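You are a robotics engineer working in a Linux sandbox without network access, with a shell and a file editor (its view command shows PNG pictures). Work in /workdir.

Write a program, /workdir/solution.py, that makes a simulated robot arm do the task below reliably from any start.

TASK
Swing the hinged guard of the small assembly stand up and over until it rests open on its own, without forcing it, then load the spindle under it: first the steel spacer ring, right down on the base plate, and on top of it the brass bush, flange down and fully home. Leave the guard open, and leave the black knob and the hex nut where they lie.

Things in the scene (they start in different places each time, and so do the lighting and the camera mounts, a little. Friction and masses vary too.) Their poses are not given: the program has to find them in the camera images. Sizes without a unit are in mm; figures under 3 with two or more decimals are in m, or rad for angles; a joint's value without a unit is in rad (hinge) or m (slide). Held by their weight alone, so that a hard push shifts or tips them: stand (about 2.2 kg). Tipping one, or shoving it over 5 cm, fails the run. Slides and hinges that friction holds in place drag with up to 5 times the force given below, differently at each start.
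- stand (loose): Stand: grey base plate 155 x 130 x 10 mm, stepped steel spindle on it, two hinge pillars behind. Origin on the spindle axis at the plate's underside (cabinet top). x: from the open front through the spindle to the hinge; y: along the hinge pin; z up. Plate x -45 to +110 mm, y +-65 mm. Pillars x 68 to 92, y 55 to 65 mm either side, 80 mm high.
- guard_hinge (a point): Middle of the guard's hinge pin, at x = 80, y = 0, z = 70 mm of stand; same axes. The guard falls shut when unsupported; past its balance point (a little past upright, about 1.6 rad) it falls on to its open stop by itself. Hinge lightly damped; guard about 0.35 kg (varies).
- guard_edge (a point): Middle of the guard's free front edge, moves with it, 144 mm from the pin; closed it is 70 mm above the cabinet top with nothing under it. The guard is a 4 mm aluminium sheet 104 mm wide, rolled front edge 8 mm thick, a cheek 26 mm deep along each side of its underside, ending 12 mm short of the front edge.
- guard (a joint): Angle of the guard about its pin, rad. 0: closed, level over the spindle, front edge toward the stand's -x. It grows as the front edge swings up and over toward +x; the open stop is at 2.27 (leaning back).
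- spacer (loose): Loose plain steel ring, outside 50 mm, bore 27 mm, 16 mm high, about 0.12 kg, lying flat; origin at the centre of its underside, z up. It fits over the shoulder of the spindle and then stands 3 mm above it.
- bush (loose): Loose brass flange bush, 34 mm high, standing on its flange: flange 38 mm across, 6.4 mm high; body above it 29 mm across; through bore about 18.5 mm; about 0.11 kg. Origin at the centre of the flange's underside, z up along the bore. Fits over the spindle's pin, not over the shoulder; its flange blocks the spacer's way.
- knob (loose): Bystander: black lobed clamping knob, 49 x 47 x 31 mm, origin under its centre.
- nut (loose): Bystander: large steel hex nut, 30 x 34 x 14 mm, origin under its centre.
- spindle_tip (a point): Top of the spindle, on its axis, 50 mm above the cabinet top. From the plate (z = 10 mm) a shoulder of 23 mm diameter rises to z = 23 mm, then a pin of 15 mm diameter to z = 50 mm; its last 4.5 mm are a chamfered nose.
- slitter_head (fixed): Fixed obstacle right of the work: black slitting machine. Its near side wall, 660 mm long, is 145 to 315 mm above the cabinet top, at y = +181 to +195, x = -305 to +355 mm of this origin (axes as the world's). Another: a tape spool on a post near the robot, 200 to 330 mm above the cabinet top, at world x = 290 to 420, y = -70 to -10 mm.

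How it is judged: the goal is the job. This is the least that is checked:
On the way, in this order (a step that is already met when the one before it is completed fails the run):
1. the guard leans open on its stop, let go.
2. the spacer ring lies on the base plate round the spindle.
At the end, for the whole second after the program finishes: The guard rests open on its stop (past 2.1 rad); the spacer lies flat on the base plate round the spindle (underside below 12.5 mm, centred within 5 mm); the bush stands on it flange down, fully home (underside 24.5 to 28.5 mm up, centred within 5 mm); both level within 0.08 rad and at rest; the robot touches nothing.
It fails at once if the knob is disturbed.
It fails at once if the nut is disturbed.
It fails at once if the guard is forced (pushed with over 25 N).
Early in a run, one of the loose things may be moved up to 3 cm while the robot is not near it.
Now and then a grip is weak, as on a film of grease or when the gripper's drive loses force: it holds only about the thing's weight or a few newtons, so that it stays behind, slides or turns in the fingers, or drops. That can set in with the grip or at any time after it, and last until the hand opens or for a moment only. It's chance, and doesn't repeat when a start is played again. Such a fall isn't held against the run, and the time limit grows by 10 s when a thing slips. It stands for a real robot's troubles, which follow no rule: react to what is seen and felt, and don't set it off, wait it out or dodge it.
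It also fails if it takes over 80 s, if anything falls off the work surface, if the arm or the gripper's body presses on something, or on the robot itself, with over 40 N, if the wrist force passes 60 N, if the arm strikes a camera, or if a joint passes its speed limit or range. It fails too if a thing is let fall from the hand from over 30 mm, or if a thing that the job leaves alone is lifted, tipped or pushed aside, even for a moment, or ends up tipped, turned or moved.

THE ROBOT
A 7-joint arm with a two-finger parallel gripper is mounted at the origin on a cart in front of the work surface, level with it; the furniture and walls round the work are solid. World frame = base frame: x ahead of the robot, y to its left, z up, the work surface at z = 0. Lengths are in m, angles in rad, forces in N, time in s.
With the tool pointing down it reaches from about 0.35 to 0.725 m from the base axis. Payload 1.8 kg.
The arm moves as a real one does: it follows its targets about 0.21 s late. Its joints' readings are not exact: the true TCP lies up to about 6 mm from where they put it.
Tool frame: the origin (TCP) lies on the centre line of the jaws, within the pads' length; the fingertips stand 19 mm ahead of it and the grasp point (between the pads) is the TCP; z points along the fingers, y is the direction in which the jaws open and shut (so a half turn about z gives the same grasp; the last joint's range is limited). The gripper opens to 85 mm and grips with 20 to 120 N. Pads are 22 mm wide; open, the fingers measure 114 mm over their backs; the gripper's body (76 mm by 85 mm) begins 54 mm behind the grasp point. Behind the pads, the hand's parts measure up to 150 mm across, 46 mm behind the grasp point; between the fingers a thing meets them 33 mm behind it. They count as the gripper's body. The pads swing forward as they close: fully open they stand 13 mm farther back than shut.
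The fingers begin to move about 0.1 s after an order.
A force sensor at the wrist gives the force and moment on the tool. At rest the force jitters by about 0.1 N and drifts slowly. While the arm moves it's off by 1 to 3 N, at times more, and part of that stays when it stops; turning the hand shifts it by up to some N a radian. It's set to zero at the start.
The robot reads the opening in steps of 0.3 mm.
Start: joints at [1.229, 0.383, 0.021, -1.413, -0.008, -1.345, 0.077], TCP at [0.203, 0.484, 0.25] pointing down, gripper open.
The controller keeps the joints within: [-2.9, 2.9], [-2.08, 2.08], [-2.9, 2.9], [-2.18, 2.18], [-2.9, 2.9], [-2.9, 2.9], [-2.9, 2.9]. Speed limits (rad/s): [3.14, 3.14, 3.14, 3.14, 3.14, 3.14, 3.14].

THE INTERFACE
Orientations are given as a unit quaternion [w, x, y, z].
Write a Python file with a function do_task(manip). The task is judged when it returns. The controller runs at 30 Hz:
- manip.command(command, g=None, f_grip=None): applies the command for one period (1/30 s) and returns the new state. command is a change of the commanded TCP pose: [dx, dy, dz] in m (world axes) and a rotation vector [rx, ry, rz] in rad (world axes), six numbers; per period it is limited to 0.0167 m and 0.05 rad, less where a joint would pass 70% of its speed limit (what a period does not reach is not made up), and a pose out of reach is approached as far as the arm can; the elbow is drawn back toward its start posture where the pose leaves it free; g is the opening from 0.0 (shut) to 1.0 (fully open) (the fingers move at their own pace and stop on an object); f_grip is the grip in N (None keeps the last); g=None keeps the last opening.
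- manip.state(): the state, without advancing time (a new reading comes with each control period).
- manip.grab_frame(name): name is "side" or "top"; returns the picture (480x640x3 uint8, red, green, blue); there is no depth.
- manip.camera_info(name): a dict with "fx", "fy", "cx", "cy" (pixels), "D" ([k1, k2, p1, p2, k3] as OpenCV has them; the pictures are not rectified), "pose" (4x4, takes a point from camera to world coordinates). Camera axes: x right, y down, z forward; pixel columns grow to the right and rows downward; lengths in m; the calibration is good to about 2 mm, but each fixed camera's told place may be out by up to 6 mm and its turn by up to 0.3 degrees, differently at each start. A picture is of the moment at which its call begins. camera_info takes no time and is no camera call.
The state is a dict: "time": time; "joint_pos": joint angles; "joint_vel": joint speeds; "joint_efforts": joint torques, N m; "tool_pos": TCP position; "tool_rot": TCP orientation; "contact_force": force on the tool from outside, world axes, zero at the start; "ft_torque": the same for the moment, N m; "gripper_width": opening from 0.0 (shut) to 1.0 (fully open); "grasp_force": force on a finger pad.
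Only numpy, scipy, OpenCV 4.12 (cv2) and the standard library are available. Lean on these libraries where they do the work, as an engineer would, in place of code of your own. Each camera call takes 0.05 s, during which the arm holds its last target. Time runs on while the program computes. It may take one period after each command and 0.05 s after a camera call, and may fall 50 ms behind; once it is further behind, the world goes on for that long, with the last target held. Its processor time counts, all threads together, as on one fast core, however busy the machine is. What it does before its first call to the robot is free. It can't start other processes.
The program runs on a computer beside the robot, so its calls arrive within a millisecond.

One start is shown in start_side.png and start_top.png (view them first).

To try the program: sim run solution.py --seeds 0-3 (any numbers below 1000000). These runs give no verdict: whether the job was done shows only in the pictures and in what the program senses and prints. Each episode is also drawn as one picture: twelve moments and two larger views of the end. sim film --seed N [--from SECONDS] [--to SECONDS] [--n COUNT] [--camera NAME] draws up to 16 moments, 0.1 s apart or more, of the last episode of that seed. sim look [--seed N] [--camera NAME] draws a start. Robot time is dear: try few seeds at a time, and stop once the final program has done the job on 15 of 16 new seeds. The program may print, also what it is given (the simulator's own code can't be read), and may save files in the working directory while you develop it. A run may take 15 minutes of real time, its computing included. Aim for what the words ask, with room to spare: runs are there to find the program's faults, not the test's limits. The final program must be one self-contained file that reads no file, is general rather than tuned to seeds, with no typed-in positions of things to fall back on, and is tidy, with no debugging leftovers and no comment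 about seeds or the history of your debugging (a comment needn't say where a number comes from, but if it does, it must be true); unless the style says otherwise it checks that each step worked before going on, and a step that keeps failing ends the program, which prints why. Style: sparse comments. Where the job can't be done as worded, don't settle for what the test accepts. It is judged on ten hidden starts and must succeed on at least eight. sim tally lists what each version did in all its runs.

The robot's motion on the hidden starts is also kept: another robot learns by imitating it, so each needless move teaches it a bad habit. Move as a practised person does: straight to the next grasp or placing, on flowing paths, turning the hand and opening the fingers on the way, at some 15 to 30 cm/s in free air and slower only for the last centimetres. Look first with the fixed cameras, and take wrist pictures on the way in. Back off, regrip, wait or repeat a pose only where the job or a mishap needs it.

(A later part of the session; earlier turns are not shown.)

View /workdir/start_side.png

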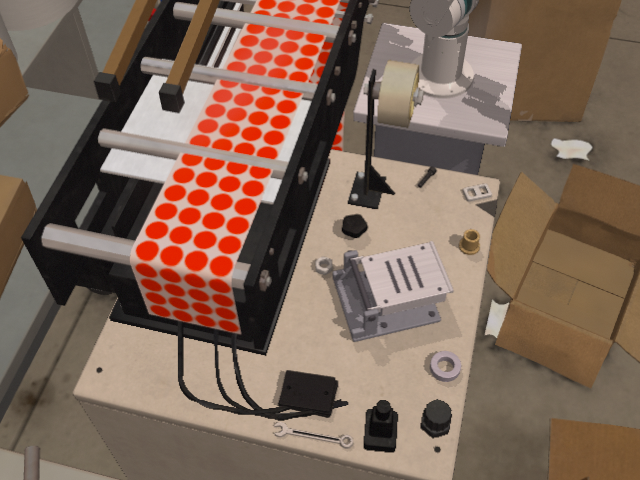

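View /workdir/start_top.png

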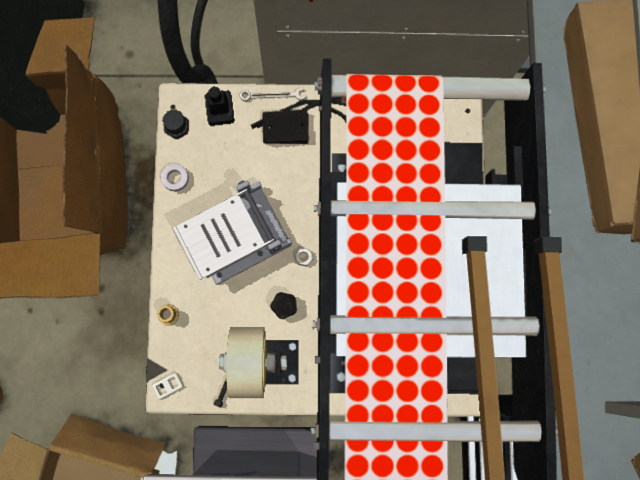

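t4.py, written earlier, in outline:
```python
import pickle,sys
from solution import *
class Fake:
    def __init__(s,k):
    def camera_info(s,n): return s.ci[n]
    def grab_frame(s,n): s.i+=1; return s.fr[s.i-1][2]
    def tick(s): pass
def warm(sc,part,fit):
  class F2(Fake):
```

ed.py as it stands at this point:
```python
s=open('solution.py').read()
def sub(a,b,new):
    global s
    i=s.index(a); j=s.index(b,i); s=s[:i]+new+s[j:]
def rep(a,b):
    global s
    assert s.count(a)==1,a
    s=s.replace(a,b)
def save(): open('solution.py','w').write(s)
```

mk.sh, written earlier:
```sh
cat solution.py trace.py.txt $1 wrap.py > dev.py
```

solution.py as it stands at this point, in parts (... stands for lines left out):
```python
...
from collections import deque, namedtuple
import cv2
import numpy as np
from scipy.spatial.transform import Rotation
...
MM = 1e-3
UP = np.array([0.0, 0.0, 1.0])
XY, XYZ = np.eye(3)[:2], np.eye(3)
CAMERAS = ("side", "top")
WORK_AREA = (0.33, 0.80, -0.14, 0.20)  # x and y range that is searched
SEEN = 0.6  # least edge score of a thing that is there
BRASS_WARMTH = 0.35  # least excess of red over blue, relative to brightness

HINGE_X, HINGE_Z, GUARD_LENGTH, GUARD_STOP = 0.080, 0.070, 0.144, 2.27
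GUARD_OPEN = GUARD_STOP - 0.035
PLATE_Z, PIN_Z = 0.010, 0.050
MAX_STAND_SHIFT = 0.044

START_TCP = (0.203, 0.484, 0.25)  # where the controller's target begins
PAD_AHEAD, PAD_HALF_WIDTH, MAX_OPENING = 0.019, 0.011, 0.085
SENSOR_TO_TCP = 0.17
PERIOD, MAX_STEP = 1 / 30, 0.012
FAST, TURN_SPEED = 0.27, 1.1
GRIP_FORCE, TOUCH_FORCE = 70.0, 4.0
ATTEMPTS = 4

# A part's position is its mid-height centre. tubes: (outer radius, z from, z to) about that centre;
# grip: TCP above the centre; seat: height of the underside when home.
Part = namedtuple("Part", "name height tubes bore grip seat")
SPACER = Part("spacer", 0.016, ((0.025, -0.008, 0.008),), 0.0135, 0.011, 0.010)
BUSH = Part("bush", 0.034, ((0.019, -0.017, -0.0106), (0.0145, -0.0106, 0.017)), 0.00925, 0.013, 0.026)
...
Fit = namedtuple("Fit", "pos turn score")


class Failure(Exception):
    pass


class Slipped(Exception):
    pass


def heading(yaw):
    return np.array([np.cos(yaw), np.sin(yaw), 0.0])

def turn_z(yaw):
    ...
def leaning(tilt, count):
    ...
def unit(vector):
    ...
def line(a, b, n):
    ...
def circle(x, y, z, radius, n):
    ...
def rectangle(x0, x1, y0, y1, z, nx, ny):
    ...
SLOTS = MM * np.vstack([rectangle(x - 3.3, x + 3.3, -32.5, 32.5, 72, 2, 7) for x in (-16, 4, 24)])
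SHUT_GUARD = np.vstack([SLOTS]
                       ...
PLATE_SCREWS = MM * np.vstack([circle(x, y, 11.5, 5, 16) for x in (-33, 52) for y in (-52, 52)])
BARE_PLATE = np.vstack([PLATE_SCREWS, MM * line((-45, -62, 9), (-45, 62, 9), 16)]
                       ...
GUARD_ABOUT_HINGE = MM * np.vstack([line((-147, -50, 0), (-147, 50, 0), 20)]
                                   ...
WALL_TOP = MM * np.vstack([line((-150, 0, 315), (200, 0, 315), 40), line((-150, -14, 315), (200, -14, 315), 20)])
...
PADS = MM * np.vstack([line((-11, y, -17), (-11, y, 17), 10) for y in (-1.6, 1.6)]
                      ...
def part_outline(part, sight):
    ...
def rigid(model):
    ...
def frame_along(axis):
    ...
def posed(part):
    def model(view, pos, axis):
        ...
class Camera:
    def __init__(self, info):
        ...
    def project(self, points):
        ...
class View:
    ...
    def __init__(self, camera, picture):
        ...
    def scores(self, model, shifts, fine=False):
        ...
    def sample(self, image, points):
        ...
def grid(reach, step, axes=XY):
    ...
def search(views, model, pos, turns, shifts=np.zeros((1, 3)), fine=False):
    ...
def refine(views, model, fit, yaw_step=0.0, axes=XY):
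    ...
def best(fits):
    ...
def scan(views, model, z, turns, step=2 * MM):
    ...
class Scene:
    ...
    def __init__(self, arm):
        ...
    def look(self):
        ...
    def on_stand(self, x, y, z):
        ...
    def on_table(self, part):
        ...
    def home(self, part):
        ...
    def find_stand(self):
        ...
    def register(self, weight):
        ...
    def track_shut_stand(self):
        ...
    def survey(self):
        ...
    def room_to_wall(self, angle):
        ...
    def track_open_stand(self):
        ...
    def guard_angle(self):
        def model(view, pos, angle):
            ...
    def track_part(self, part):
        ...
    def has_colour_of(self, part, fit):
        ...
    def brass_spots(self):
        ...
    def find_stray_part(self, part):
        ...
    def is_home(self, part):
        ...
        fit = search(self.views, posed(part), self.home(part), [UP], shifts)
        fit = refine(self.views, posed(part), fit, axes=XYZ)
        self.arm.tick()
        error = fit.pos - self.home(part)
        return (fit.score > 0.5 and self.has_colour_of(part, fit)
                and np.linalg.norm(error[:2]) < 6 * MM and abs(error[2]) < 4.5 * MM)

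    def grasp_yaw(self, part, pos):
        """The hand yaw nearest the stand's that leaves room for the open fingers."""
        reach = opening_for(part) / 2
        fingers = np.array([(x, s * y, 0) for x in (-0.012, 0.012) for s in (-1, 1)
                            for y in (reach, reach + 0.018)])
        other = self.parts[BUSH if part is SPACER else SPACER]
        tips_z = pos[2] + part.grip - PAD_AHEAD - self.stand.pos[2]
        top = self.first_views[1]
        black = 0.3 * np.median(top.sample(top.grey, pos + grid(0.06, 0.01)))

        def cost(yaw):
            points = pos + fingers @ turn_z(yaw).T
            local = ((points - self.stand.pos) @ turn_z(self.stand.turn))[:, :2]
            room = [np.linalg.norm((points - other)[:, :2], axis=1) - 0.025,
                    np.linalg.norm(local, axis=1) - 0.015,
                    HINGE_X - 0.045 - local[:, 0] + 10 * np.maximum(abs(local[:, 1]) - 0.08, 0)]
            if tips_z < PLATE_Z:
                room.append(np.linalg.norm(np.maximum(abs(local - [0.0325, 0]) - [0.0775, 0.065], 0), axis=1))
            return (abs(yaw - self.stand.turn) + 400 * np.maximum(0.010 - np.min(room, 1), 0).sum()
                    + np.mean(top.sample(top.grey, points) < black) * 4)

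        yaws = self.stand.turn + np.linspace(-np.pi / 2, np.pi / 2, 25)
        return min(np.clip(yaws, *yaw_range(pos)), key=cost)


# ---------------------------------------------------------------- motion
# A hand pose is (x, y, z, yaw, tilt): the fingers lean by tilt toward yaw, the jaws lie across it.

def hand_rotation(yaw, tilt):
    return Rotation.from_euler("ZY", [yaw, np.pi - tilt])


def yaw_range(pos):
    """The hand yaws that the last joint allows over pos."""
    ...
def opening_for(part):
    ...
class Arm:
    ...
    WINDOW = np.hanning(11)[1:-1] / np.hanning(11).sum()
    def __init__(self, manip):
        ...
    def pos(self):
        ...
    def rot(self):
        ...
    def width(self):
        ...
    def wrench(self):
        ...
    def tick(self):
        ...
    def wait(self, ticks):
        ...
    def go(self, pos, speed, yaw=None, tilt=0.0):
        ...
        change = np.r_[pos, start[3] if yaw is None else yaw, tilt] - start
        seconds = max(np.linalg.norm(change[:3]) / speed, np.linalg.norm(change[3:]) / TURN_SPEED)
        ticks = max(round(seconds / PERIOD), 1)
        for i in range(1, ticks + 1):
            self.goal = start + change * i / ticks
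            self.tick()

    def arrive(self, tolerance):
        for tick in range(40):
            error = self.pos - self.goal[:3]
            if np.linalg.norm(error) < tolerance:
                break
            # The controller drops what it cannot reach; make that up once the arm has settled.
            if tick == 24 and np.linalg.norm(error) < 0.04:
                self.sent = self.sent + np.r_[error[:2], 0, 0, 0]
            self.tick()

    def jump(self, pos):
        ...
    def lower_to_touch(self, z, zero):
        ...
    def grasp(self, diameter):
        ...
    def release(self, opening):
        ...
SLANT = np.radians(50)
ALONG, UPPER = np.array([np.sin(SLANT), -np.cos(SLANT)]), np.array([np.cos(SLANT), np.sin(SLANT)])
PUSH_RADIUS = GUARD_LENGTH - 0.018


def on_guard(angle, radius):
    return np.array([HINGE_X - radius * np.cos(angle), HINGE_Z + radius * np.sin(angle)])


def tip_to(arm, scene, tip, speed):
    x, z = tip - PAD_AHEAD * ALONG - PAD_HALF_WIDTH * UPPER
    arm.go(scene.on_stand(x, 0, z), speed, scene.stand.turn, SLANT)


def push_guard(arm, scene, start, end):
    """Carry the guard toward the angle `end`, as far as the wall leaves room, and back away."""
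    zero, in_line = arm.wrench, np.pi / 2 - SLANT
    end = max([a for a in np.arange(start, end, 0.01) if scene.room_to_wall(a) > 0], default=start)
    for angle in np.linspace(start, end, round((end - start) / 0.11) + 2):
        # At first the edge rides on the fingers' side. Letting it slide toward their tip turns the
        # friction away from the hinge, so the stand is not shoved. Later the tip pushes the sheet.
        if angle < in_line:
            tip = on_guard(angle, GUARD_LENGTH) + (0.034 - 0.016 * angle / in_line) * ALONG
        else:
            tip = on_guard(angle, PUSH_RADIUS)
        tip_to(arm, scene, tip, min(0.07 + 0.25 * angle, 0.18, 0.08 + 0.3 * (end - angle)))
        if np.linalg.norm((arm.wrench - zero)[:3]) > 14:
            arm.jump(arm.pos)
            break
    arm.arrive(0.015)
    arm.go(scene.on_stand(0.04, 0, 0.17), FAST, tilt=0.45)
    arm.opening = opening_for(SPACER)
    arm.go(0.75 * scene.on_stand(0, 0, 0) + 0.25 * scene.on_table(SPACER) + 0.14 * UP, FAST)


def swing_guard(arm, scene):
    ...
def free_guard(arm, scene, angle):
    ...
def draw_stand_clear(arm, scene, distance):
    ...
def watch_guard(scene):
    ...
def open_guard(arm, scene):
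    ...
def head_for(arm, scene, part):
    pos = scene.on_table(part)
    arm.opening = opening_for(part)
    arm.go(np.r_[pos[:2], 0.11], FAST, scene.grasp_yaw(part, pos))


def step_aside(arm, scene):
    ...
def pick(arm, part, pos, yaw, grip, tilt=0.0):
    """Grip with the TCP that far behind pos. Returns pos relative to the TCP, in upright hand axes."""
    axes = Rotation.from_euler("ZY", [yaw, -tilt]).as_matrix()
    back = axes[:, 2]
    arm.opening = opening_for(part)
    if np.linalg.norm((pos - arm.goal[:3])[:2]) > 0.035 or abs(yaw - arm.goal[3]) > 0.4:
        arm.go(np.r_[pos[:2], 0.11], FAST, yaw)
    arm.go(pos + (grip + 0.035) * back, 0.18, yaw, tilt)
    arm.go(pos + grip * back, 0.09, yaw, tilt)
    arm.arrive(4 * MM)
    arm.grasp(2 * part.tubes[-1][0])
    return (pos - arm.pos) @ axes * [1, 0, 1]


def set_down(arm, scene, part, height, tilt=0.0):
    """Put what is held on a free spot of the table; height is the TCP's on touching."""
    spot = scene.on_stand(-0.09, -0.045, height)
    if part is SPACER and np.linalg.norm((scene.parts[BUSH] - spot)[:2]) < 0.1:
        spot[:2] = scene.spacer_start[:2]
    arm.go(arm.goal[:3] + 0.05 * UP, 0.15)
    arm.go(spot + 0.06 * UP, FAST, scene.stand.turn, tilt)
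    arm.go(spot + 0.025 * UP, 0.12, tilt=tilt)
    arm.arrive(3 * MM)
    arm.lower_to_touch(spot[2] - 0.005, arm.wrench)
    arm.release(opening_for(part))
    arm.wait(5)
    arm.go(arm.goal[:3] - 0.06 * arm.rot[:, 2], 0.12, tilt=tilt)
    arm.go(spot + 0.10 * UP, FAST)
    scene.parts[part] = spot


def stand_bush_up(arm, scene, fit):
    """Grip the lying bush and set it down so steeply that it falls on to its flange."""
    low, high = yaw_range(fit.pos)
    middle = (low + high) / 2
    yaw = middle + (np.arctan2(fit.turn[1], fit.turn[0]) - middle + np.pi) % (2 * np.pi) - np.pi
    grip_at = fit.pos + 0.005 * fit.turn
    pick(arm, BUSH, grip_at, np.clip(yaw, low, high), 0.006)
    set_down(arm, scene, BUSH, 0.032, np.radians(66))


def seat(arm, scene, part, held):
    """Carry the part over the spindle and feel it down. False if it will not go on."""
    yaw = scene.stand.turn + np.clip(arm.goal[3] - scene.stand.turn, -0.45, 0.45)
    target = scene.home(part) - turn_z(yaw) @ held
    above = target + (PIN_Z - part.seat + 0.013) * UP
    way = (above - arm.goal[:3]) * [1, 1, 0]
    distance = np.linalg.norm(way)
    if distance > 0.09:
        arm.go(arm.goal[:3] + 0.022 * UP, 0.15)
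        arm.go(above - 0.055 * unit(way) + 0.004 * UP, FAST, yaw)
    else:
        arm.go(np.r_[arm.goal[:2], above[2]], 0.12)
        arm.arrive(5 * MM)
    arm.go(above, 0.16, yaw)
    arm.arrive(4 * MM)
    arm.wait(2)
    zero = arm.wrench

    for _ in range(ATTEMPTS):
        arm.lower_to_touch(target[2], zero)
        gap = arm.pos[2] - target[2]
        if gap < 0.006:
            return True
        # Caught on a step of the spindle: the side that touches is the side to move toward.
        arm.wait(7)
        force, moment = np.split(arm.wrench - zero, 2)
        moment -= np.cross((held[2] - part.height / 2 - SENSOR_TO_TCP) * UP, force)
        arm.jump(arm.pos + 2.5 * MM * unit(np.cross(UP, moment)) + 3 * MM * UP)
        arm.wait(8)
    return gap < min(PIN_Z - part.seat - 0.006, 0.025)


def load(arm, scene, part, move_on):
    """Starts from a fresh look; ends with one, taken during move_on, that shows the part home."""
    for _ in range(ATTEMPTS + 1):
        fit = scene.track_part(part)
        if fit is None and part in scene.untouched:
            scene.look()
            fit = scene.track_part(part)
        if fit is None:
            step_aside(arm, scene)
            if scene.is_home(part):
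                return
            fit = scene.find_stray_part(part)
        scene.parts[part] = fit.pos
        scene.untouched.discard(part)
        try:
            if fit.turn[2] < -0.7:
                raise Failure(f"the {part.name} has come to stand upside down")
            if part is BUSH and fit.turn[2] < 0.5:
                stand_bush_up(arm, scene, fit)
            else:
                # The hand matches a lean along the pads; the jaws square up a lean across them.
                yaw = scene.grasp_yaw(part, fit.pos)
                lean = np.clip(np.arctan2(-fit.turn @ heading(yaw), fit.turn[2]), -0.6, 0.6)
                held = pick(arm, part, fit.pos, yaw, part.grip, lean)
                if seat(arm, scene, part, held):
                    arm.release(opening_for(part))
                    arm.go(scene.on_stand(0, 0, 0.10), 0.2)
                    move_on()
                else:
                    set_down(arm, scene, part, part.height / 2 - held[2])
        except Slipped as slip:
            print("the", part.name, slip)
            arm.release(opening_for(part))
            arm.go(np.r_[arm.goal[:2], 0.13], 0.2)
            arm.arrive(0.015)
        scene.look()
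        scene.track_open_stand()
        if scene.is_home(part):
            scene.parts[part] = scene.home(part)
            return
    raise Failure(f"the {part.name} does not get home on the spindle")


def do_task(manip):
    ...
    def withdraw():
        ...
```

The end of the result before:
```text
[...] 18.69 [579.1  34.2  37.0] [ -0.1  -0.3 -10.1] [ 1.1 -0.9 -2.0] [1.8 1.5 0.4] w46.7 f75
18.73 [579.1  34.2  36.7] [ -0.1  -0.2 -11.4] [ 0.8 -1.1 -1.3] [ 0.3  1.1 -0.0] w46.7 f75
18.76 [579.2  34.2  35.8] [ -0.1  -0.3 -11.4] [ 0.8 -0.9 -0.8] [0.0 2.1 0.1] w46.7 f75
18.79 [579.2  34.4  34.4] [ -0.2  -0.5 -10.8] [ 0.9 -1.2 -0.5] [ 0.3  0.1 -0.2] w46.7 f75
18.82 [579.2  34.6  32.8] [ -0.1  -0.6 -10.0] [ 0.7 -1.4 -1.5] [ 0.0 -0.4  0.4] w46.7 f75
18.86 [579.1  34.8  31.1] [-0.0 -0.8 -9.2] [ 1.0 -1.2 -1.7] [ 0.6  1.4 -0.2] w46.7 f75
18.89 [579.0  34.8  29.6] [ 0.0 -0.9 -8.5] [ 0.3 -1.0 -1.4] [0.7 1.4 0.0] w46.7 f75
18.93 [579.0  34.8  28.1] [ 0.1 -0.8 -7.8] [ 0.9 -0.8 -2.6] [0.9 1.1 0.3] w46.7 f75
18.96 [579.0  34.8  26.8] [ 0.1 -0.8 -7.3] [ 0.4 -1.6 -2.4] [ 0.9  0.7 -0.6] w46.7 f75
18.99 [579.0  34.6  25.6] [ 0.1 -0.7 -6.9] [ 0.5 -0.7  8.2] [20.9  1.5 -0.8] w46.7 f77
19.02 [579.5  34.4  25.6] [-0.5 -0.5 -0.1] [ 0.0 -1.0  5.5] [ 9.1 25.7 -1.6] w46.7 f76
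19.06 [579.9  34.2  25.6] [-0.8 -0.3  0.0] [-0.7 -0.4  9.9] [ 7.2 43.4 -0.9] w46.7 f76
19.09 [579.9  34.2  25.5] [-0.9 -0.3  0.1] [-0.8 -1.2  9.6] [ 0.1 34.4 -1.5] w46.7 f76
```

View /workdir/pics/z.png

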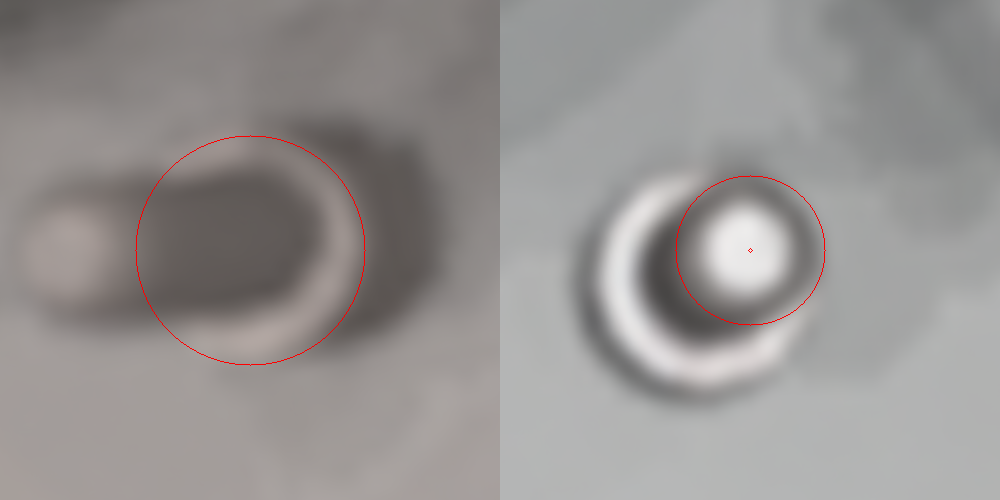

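```bash
cd /workdir; cat > t7.py <<'E'
from t4 import *
for k in '3896030 3894007 3646900 3656080 3692798 3884487'.split():
    a=Fake(k); sc=Scene(a); sc.look(); sc.register(1); sc.track_shut_stand(); sc.look(); sc.register(.7); sc.track_shut_stand(); sc.survey()
    i=[j for j,(l,n) in enumerate(zip(a.log,a.log[1:])) if l['g']==0 and n['g']>.5 and l['grasp_force']>5][0]; l=a.log[i]
    while a.fr[a.i][1]['time']<l['time']: sc.look(); sc.track_open_stand()
    sc.stand=sc.stand._replace(pos=np.r_[l['tool_pos'][:2],sc.stand.pos[2]]); sc.look(); sc.track_open_stand()
    print(k,(l['tool_pos']-sc.stand.pos)@turn_z(sc.stand.turn)*1e3,l['contact_force'],[round(x['tool_pos'][1]*1e3,1) for x in a.log[i-5:i+6]])
E
python3 t7.py
```

```text
3896030 [ 1.28  1.56 51.04] [-0.54 -3.32  6.91] [np.float64(16.4), np.float64(18.5), np.float64(20.3), np.float64(21.6), np.float64(22.8), np.float64(23.7), np.float64(23.9), np.float64(23.7), np.float64(23.7), np.float64(23.7), np.float64(25.0)]
3894007 [ 0.7  -0.28 51.02] [-0.69 -2.29  8.93] [np.float64(25.5), np.float64(27.3), np.float64(28.9), np.float64(30.7), np.float64(32.5), np.float64(34.0), np.float64(34.4), np.float64(34.3), np.float64(34.3), np.float64(34.3), np.float64(37.1)]
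3646900 [-0.18  0.68 51.  ] [ 0.3  -4.26  8.63] [np.float64(25.4), np.float64(26.8), np.float64(28.4), np.float64(29.9), np.float64(31.7), np.float64(33.3), np.float64(33.9), np.float64(33.9), np.float64(33.8), np.float64(33.9), np.float64(36.1)]
3656080 [ 2.    2.57 51.06] [ 0.59 -1.35  9.8 ] [np.float64(12.1), np.float64(13.7), np.float64(15.6), np.float64(17.7), np.float64(19.9), np.float64(21.9), np.float64(22.5), np.float64(22.5), np.float64(22.4), np.float64(22.4), np.float64(23.7)]
3692798 [ 0.33  1.31 50.94] [ 0.38 -3.68  7.53] [np.float64(19.3), np.float64(21.0), np.float64(22.4), np.float64(23.9), np.float64(25.4), np.float64(26.7), np.float64(26.9), np.float64(26.8), np.float64(26.7), np.float64(26.6), np.float64(27.0)]
3884487 [ 0.78  0.68 50.98] [ 1.33 -2.79 10.27] [np.float64(22.6), np.float64(23.9), np.float64(25.4), np.float64(27.1), np.float64(29.1), np.float64(31.1), np.float64(31.9), np.float64(31.9), np.float64(31.9), np.float64(31.9), np.float64(33.8)]
```

```bash
cd /workdir; python3 - <<'E'
from ed import *
rep('''        arm.wait(7)
''','''        arm.wait(5)
''')
rep('''        arm.jump(arm.pos + 2.5 * MM * unit(np.cross(UP, moment)) + 3 * MM * UP)
        arm.wait(8)
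''','''        aim = arm.goal[:3] + 2.2 * MM * unit(np.cross(UP, moment))
        arm.jump(arm.goal[:3] + 7 * MM * UP)
        arm.wait(4)
        arm.jump(aim + 4 * MM * UP)
        arm.arrive(1.5 * MM)
''')
rep("MAX_STAND_SHIFT = 0.044","MAX_STAND_SHIFT = 0.042")
save()
E
cat > inj.tmpl <<'E'


PLAN = __PLAN__
_grasp, _tick = Arm.grasp, Arm.tick
def grasp(self, d):
    _grasp(self, d)
    self.count = PLAN.get(round(d * 1e3), []).pop(0) if PLAN.get(round(d * 1e3)) else None
def tick(self):
    c = getattr(self, 'count', None)
    if c is not None:
        self.count = c - 1 if c > -3 else None
        if c <= 0:
            o = self.opening; self.opening = self.width + 0.008
            try: _tick(self)
            finally: self.opening = o
            return
    _tick(self)
Arm.grasp, Arm.tick = grasp, tick
_seat = seat
def seat(arm, scene, part, held):
    return _seat(arm, scene, part, held + np.array(PLAN.pop(part.name, [0, 0, 0])) * 1e-3)
if PLAN.get('stuck'):
    _ga = Scene.guard_angle; _n = [2]
    def ga(s):
        _n[0] -= 1
        return 2.1 if _n[0] >= 0 else _ga(s)
    Scene.guard_angle = ga
E
t(){ sed "s/__PLAN__/$2/" inj.tmpl > inj.txt; sh mk.sh inj.txt; sim run dev.py --seeds $1 | grep -vE "track_shut|track_open|survey"; }
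t 0 "{50:[18],29:[20]}"; t 6 "{'spacer':[0,4.5,0],'bush':[5.5,0,0],'stuck':1}"; t 2 "{50:[28],29:[16]}"
```

```text
seed 0: stopped at 16.68 s: the force at the wrist passed 60 N (16.68 s, 0.8 s of it while the program computed)
  peaks (forces smoothed over 0.04 s; joint_speed as a share of its limit): {'wrist_N': 60.0, 'joint_speed': 0.4}
  printed:
      8.4 guard_angle 2.275
      8.4 track_part spacer [664.  125.5   3.8] [0. 0. 1.] 0.85
      8.4 track_part bush [469.8 116.5  12.8] [0. 0. 1.] 0.87
      9.4 track_part spacer [664.  125.5   3.8] [0. 0. 1.] 0.84
     10.8 pick [ -0.2   0.  -12.6] turn -1.74 w 47.2
    the spacer slipped out of the fingers
     12.7 is_home spacer False [-2.2  1.5 -3.8] 0.07
     12.8 track_part spacer None
     14.2 is_home spacer False [-2.2 -1.8  3.8] 0.23
     14.2 find_stray_part spacer [617.5  64.   12.2] [ 0.    -0.07   0.998] 0.72
seed 0 drawn, picture: /workdir/pics/film_60_0.png
1 run
seed 6: ran (24.8 s, 0.33 s of it while the program computed)
  peaks (forces smoothed over 0.04 s; joint_speed as a share of its limit): {'wrist_N': 13.91, 'joint_speed': 0.39}
  printed:
      8.7 track_part spacer [689.8 100.2   5.5] [0. 0. 1.] 0.83
      8.7 track_part bush [450.3 120.2  14.5] [0. 0. 1.] 0.81
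     11.2 draw_stand_clear 7.9
     11.9 guard_angle 2.262
     12.0 track_part spacer [689.8 100.2   5.5] [0. 0. 1.] 0.83
     12.0 track_part bush [450.3 120.2  14.5] [0. 0. 1.] 0.88
     12.0 track_part spacer [689.8 100.2   5.5] [0. 0. 1.] 0.83
     13.5 pick [ -0.   -0.  -12.6] turn -0.93 w 46.9
     15.8 lower_to_touch gap 13.3 at [563.6  28.2]
     17.2 lower_to_touch gap 0.5 at [566.   30.3]
     18.5 is_home spacer True [-1.2 -0.3  0.7] 0.76
     18.5 track_part bush [450.3 120.2  14.5] [0. 0. 1.] 0.83
     19.9 pick [ -0.3  -0.  -14. ] turn -0.93 w 26.3
     22.2 lower_to_touch gap -0.5 at [565.1  33. ]
     23.5 is_home bush True [-2.   1.2 -1. ] 0.88
     23.5 guard_angle 2.262
    rec 3724700
seed 6 drawn, picture: /workdir/pics/film_61_6.png
1 run
seed 2: ran (49.95 s, 1.45 s of it while the program computed)
  peaks (forces smoothed over 0.04 s; joint_speed as a share of its limit): {'wrist_N': 11.62, 'joint_speed': 0.48}
  printed:
      8.5 guard_angle 2.175
      8.7 guard_angle 2.175
      8.8 track_part spacer [446.3 136.    3.5] [0. 0. 1.] 0.79
      8.8 track_part bush [669.  113.   12.5] [0. 0. 1.] 0.84
     11.4 draw_stand_clear 20.6
     12.3 guard_angle 2.25
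     12.3 track_part spacer [446.3 136.    3.5] [0. 0. 1.] 0.85
     12.3 track_part bush [669.  113.   12.5] [0. 0. 1.] 0.84
     12.4 track_part spacer [446.3 136.    3.5] [0. 0. 1.] 0.85
     13.8 pick [ -0.3  -0.  -12.2] turn -1.12 w 46.7
    the spacer slipped out of the fingers
     16.1 is_home spacer False [ 3.8 -2.3 -3.8] 0.06
     16.1 track_part spacer None
     17.5 is_home spacer False [-2.5 -1.8  3.8] 0.24
     17.5 find_stray_part spacer [502.   39.5  12. ] [0. 0. 1.] 0.71
     20.2 pick [  0.1  -0.  -12.3] turn -0.36 w 47.7
     23.3 lower_to_touch gap -1.6 at [571.7  38.7]
     24.5 is_home spacer True [2.2 0.3 1.7] 0.61
     24.5 track_part bush [669.  113.   12.5] [0. 0. 1.] 0.85
     25.9 pick [ -0.1  -0.  -14.1] turn -1.11 w 26.6
    the bush slipped out of the fingers
     27.7 is_home bush False [-3.8 -0.5  3.8] 0.09
     27.7 track_part bush None
     29.1 is_home bush False [-3.8 -3.8 -3.8] 0.67
     29.1 find_stray_part bush [660.   95.   12.5] [ 0.894  0.417 -0.166] 0.61
     35.4 pick [ 0.6 -0.  -4.3] turn -5.70 w 26.6
     41.6 lower_to_touch gap 2.6 at [492.9  98.2]
     43.7 is_home bush False [-3.8 -3.8 -3.8] 0.66
     43.8 track_part bush [491.7 102.6  12.5] [0. 0. 1.] 0.84
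     45.2 pick [  0.1  -0.  -13.8] turn -1.12 w 26.6
     47.4 lower_to_touch gap -0.4 at [571.6  37.6]
     48.6 is_home bush True [ 0.5  0.  -1.8] 0.85
     48.6 guard_angle 2.262
    rec 3743527
seed 2 drawn, picture: /workdir/pics/film_62_2.png
1 run
```

```bash
cd /workdir; sim film --seed 0 --from 14.8 --to 16.7 --n 8 --camera side; sim film --seed 2 --from 30 --to 45 --n 16 --camera side; ls pics | grep part
```

View /workdir/pics/film_60_0.png

View /workdir/pics/part_7_2.png

```text
picture: /workdir/pics/part_6_0.png
picture: /workdir/pics/part_7_2.png
part_0_5.png
part_1_4.png
part_2_6.png
part_3_3.png
part_4_4.png
part_5_6.png
part_6_0.png
part_7_2.png
```

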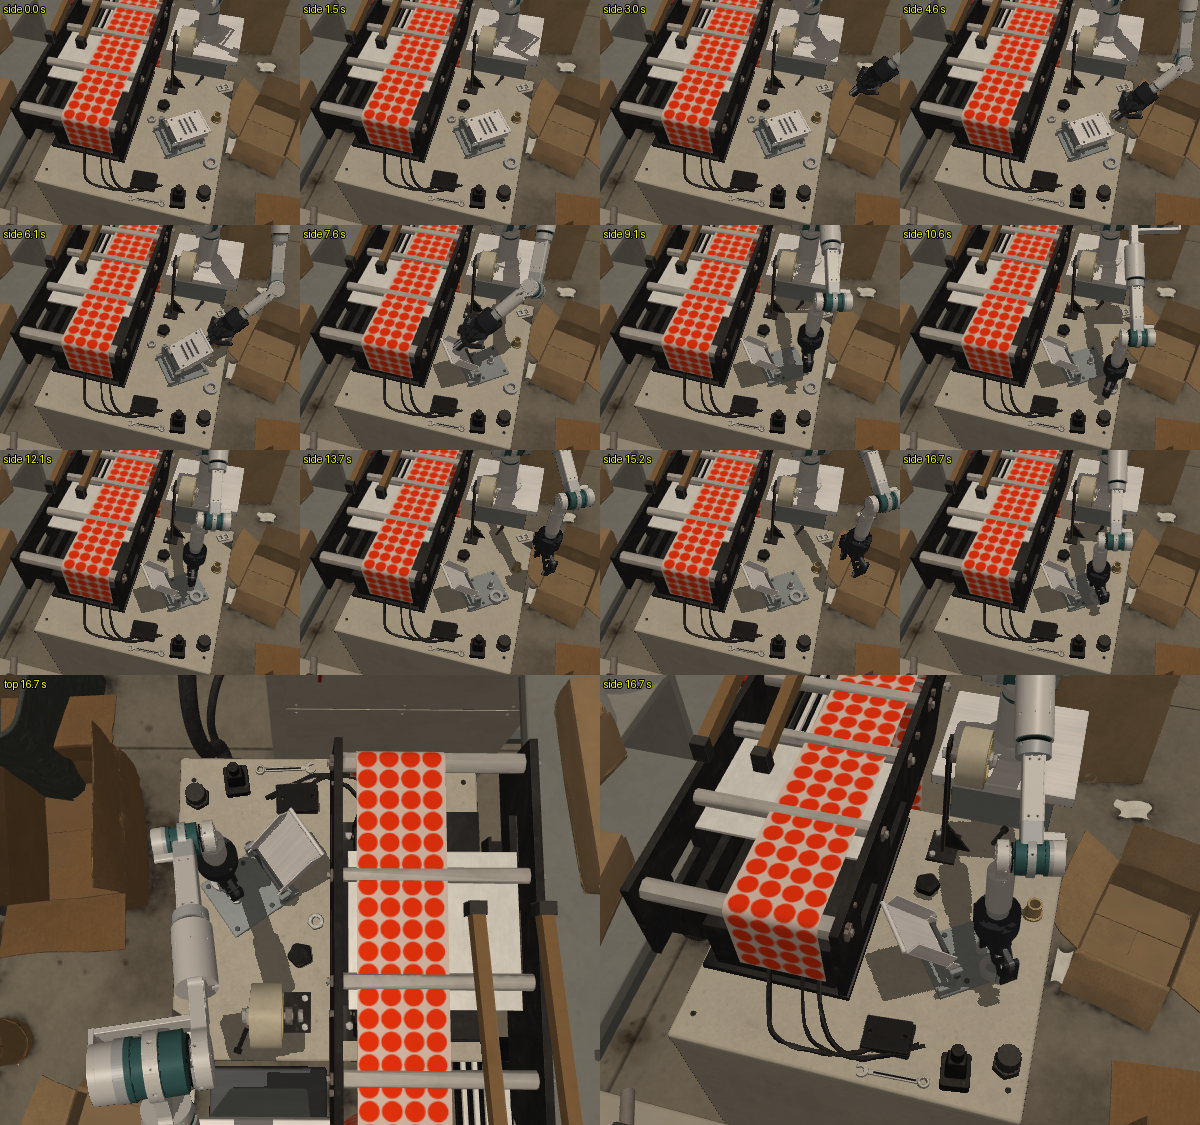

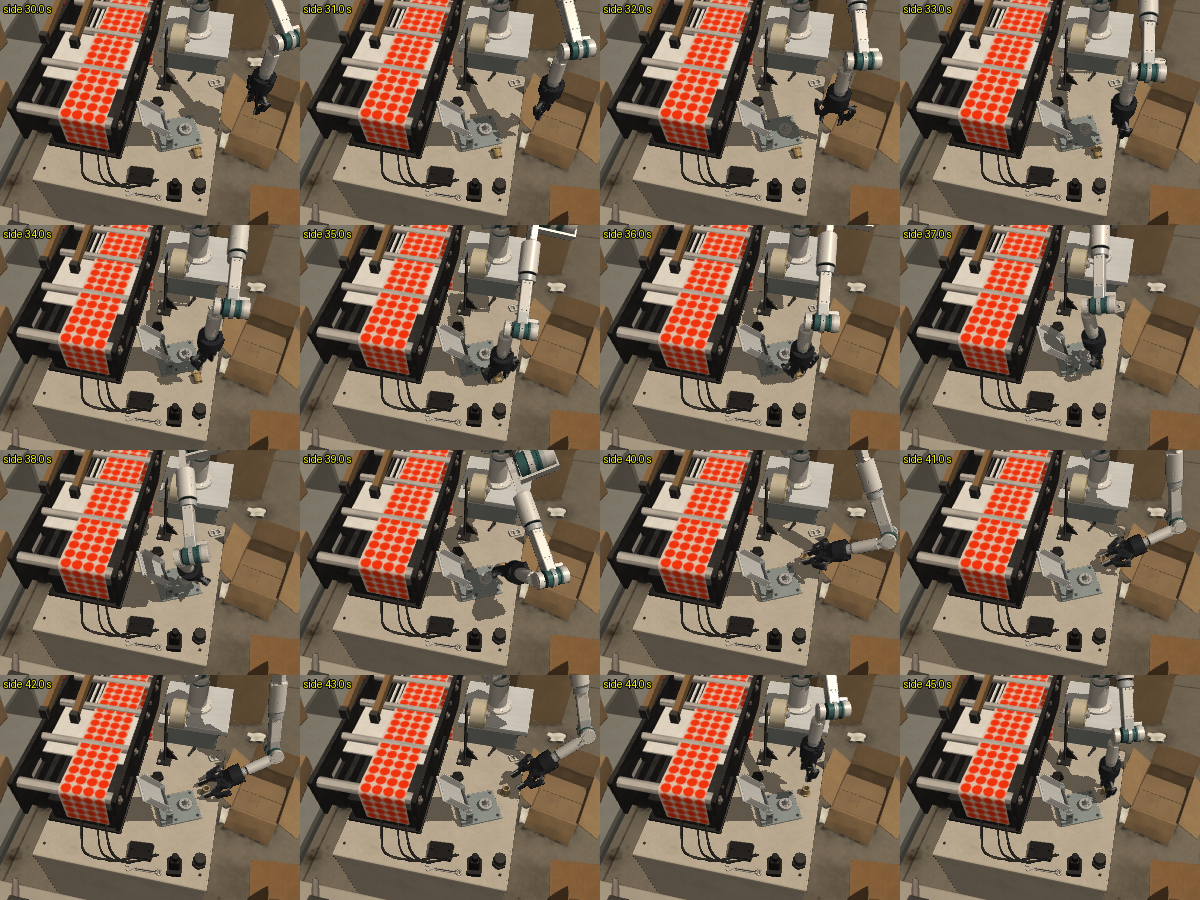

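```bash
cd /workdir; python3 - <<'E'
from ed import *
sub('    def grasp_yaw','        yaws = self.stand.turn + np.linspace','''    def grasp_yaw(self, part, pos):
        """The hand yaw nearest the stand's that leaves room for the open hand."""
        def both_sides(xs, ys):
            return np.array([(x, side * y, 0) for x in xs for y in ys for side in (-1, 1)])

        fingers = both_sides((-0.012, 0, 0.012), opening_for(part) / 2 + np.array([0, 0.009, 0.018]))
        knuckles = np.vstack([both_sides((-0.015, 0.015), (0.05, 0.075)), both_sides((-0.04, 0.04), (0,))])
        other = self.parts[BUSH if part is SPACER else SPACER]
        on_table = pos[2] < self.on_table(part)[2] + PLATE_Z / 2
        black = [0.3 * np.median(v.sample(v.grey, pos + grid(0.06, 0.01))) for v in self.first_views]

        def in_stand(points):
            return ((points - self.stand.pos) @ turn_z(self.stand.turn))[:, :2]

        def cost(yaw):
            tips = pos + fingers @ turn_z(yaw).T
            x, y = in_stand(pos + knuckles @ turn_z(yaw).T).T
            beyond_plate = abs(in_stand(tips) - [0.0325, 0]) - [0.0775, 0.065]
            to_plate = np.linalg.norm(np.maximum(beyond_plate, 0), axis=1)
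            room = [np.linalg.norm((tips - other)[:, :2], axis=1).min() - 0.025,
                    np.linalg.norm(in_stand(tips), axis=1).min() - 0.012,
                    np.maximum(HINGE_X - 0.015 - x, abs(y) - 0.07).min(),
                    to_plate.min() if on_table else 1.0]
            clutter = np.all([v.sample(v.grey, tips) < level
                              for v, level in zip(self.first_views, black)], 0) & (to_plate > 0.02)
            return (abs(yaw - self.stand.turn) + 4 * clutter.mean()
                    + 400 * np.maximum(0.008 - np.array(room), 0).sum())

''')
sub('    def go(','    def arrive','''    def go(self, pos, speed, yaw=None, tilt=0.0, zero=None):
        """Given the free wrench `zero`, stops on meeting resistance and returns False."""
        start = self.goal
        change = np.r_[pos, start[3] if yaw is None else yaw, tilt] - start
        seconds = max(np.linalg.norm(change[:3]) / speed, np.linalg.norm(change[3:]) / TURN_SPEED)
        ticks = max(round(seconds / PERIOD), 1)
        for i in range(1, ticks + 1):
            self.goal = start + change * i / ticks
            self.tick()
            if zero is not None and np.linalg.norm((self.wrenches[-1] - zero)[:3]) > BLOCKED_FORCE:
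                self.jump(self.pos)
                return False
        return True

''')
rep("GRIP_FORCE, TOUCH_FORCE = 70.0, 4.0","GRIP_FORCE, TOUCH_FORCE, BLOCKED_FORCE = 70.0, 4.0, 14.0")
rep("def tip_to(arm, scene, tip, speed):","def tip_to(arm, scene, tip, speed, zero=None):")
rep("    arm.go(scene.on_stand(x, 0, z), speed, scene.stand.turn, SLANT)","    return arm.go(scene.on_stand(x, 0, z), speed, scene.stand.turn, SLANT, zero)")
rep('''        tip_to(arm, scene, tip, min(0.07 + 0.25 * angle, 0.18, 0.08 + 0.3 * (end - angle)))
        if np.linalg.norm((arm.wrench - zero)[:3]) > 14:
            arm.jump(arm.pos)
            break
''','''        speed = min(0.07 + 0.25 * angle, 0.18, 0.08 + 0.3 * (end - angle))
        if not tip_to(arm, scene, tip, speed, zero):
            break
''')
sub('def pick(','    arm.arrive(4 * MM)\n    arm.grasp(2','''def pick(arm, scene, part, pos, yaw, grip, tilt=0.0):
    """Grip with the TCP that far behind pos. Returns pos relative to the TCP, in upright hand axes."""
    axes = Rotation.from_euler("ZY", [yaw, -tilt]).as_matrix()
    back = axes[:, 2]
    arm.opening = opening_for(part)
    if part in scene.untouched:
        scene.untouched.remove(part)
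        if np.linalg.norm((pos - arm.goal[:3])[:2]) > 0.035 or abs(yaw - arm.goal[3]) > 0.4:
            arm.go(np.r_[pos[:2], HOVER_Z], FAST, yaw)
        arm.go(pos + (grip + 0.035) * back, 0.18, yaw, tilt)
        arm.go(pos + grip * back, 0.09, yaw, tilt)
    else:
        # A part that has been dropped may lie in a tight spot.
        arm.go(np.r_[pos[:2], HOVER_Z], FAST, yaw)
        arm.go(pos + (grip + 0.06) * back, 0.15, yaw, tilt)
        arm.arrive(0.01)
        if not arm.go(pos + grip * back, 0.05, yaw, tilt, arm.wrench):
            raise Slipped("cannot be reached")
''')
rep("        scene.untouched.discard(part)\n","")
rep("pick(arm, BUSH,","pick(arm, scene, BUSH,")
rep("held = pick(arm, part,","held = pick(arm, scene, part,")
rep("arm.go(np.r_[pos[:2], 0.11], FAST, scene","arm.go(np.r_[pos[:2], HOVER_Z], FAST, scene")
rep("FAST, TURN_SPEED = 0.27, 1.1\n","FAST, TURN_SPEED, HOVER_Z = 0.27, 1.1, 0.11\n")
rep('''    arm.go(arm.goal[:3] + 0.05 * UP, 0.15)
    arm.go(spot + 0.06 * UP, FAST, scene.stand.turn, tilt)
''','''    arm.go(np.r_[arm.goal[:2], HOVER_Z], 0.15)
    arm.go(np.r_[spot[:2], HOVER_Z], FAST, scene.stand.turn)
''')
s=s if 0 else None
import ed
ed.s=ed.s.replace("class Slipped(Exception)","class Mishap(Exception)").replace("Slipped","Mishap").replace("as slip:","as mishap:").replace(", slip)",", mishap)")
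save()
E
t(){ sed "s/__PLAN__/$2/" inj.tmpl > inj.txt; sh mk.sh inj.txt; sim run dev.py --seeds $1 | grep -vE "track_shut|track_open|survey"; }
sed -i 's/(r \* 1e3).round(1), a\[3\]/(r * 1e3).round(1), a[4]/' trace.py.txt
t 0 "{50:[20],29:[26]}"; t 4 "{50:[3],29:[34],'stuck':1}"; t 9 "{50:[40],29:[2,24]}"
```

```text
seed 0: ran (43.43 s, 1.52 s of it while the program computed)
  peaks (forces smoothed over 0.04 s; joint_speed as a share of its limit): {'wrist_N': 10.48, 'joint_speed': 0.5}
  printed:
      8.4 guard_angle 2.275
      8.4 track_part spacer [664.  125.5   4.2] [0. 0. 1.] 0.85
      8.4 track_part bush [470.  116.2  13.3] [0. 0. 1.] 0.87
      9.4 track_part spacer [664.  125.5   4.2] [0. 0. 1.] 0.84
     10.8 pick [ -0.2   0.  -12.6] turn -1.75 w 47.2
    the spacer slipped out of the fingers
     12.8 is_home spacer False [ 3.5  3.8 -0.3] 0.04
     12.8 track_part spacer None
     14.2 is_home spacer False [-3.8 -1.5  2.5] 0.18
     14.2 find_stray_part spacer [615.5  58.   13.3] [0.    0.134 0.991] 0.73
     18.0 pick [  0.1   0.  -12.4] turn -1.88 w 47.4
     21.0 lower_to_touch gap 1.2 at [578.9  36.1]
     22.2 is_home spacer True [ 1.2  0.3 -0.3] 0.58
     22.3 track_part bush [470.  116.2  13.3] [0. 0. 1.] 0.87
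     23.6 pick [  0.   -0.  -13.8] turn -0.96 w 26.6
    the bush slipped out of the fingers
     25.8 is_home bush False [ 3.8 -3.8  1.8] 0.13
     25.8 track_part bush None
     27.2 is_home bush False [-3.8 -3.8 -3.8] 0.64
     27.2 find_stray_part bush [467.   90.5  12.5] [ 0.775 -0.622 -0.111] 0.68
     30.9 pick [ 0.  -0.  -6.7] turn -0.68 w 26.3
     34.1 lower_to_touch gap 5.8 at [491.4  83.7]
     36.2 is_home bush False [-3.8 -3.8 -3.8] 0.64
     36.2 track_part bush [488.1  89.9  13.3] [0. 0. 1.] 0.82
     38.6 pick [ -0.   -0.  -13.9] turn -0.96 w 26.3
     40.9 lower_to_touch gap -0.4 at [579.   36.3]
     42.1 is_home bush True [ 0.  -1.8 -1.8] 0.82
     42.1 guard_angle 2.275
    rec 3883045
seed 0 drawn, picture: /workdir/pics/film_63_0.png
1 run
seed 4: ran (27.37 s, 0.34 s of it while the program computed)
  peaks (forces smoothed over 0.04 s; joint_speed as a share of its limit): {'wrist_N': 20.48, 'joint_speed': 0.41}
  printed:
      8.6 track_part spacer [441.3 127.    3.5] [0. 0. 1.] 0.81
      8.6 track_part bush [677.5 113.2  12.5] [0. 0. 1.] 0.85
     11.2 free_guard 
     11.4 guard_angle 2.275
     11.4 track_part spacer [441.3 127.    3.5] [0. 0. 1.] 0.84
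     11.5 track_part bush [677.5 113.2  12.5] [0. 0. 1.] 0.85
     12.1 track_part spacer [441.3 127.    3.5] [0. 0. 1.] 0.87
     13.6 pick [ -0.4  -0.  -12.2] turn -0.88 w 46.9
     15.8 lower_to_touch gap 20.9 at [563.8  31.5]
     16.8 lower_to_touch gap 21.3 at [567.1  29.1]
     17.7 lower_to_touch gap 21.4 at [564.6  31.8]
     18.9 lower_to_touch gap 21.5 at [567.1  36.4]
     20.8 is_home spacer True [3.8 1.8 2.7] 0.57
     20.8 track_part bush [677.5 113.2  12.5] [0. 0. 1.] 0.86
     22.2 pick [  0.2  -0.  -14.1] turn -0.88 w 26.6
    the bush slipped out of the fingers
     24.6 is_home bush False [ 2.5 -0.8  1.3] 0.69
     24.7 track_part bush None
     26.0 is_home bush True [ 0.8 -0.5 -0.8] 0.89
     26.1 guard_angle 2.275
    rec 3902708
seed 4 drawn, picture: /workdir/pics/film_64_4.png
1 run
seed 9: ran (27.1 s, 0.33 s of it while the program computed)
  peaks (forces smoothed over 0.04 s; joint_speed as a share of its limit): {'wrist_N': 40.93, 'joint_speed': 0.39}
  printed:
      8.5 guard_angle 2.275
      8.6 track_part spacer [665.2 100.8   3.8] [0. 0. 1.] 0.82
      8.6 track_part bush [479.5 101.3  12.8] [0. 0. 1.] 0.82
     10.1 track_part spacer [665.2 100.8   3.8] [0. 0. 1.] 0.83
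     11.6 pick [  1.2  -0.  -12.1] turn -2.30 w 46.7
    the spacer slipped out of the fingers
     14.2 is_home spacer False [-1.2  1.8  0.5] 0.11
     14.3 track_part spacer [624.7  79.    3.8] [0. 0. 1.] 0.76
     16.9 pick [ -0.9   0.  -19.1] turn -1.38 w 47.9
     19.8 lower_to_touch gap 3.0 at [595.3  39.7]
     21.0 is_home spacer True [1.2 3.3 1.2] 0.62
     21.1 track_part bush [479.5 101.3  12.8] [0. 0. 1.] 0.82
     22.4 pick [ -0.1  -0.  -13.9] turn -0.91 w 26.8
     24.6 lower_to_touch gap 4.7 at [599.1  42.3]
     25.8 is_home bush True [ 1.2 -0.5 -1.5] 0.87
     25.8 guard_angle 2.275
    rec 3622913
seed 9 drawn, picture: /workdir/pics/film_65_9.png
1 run
```

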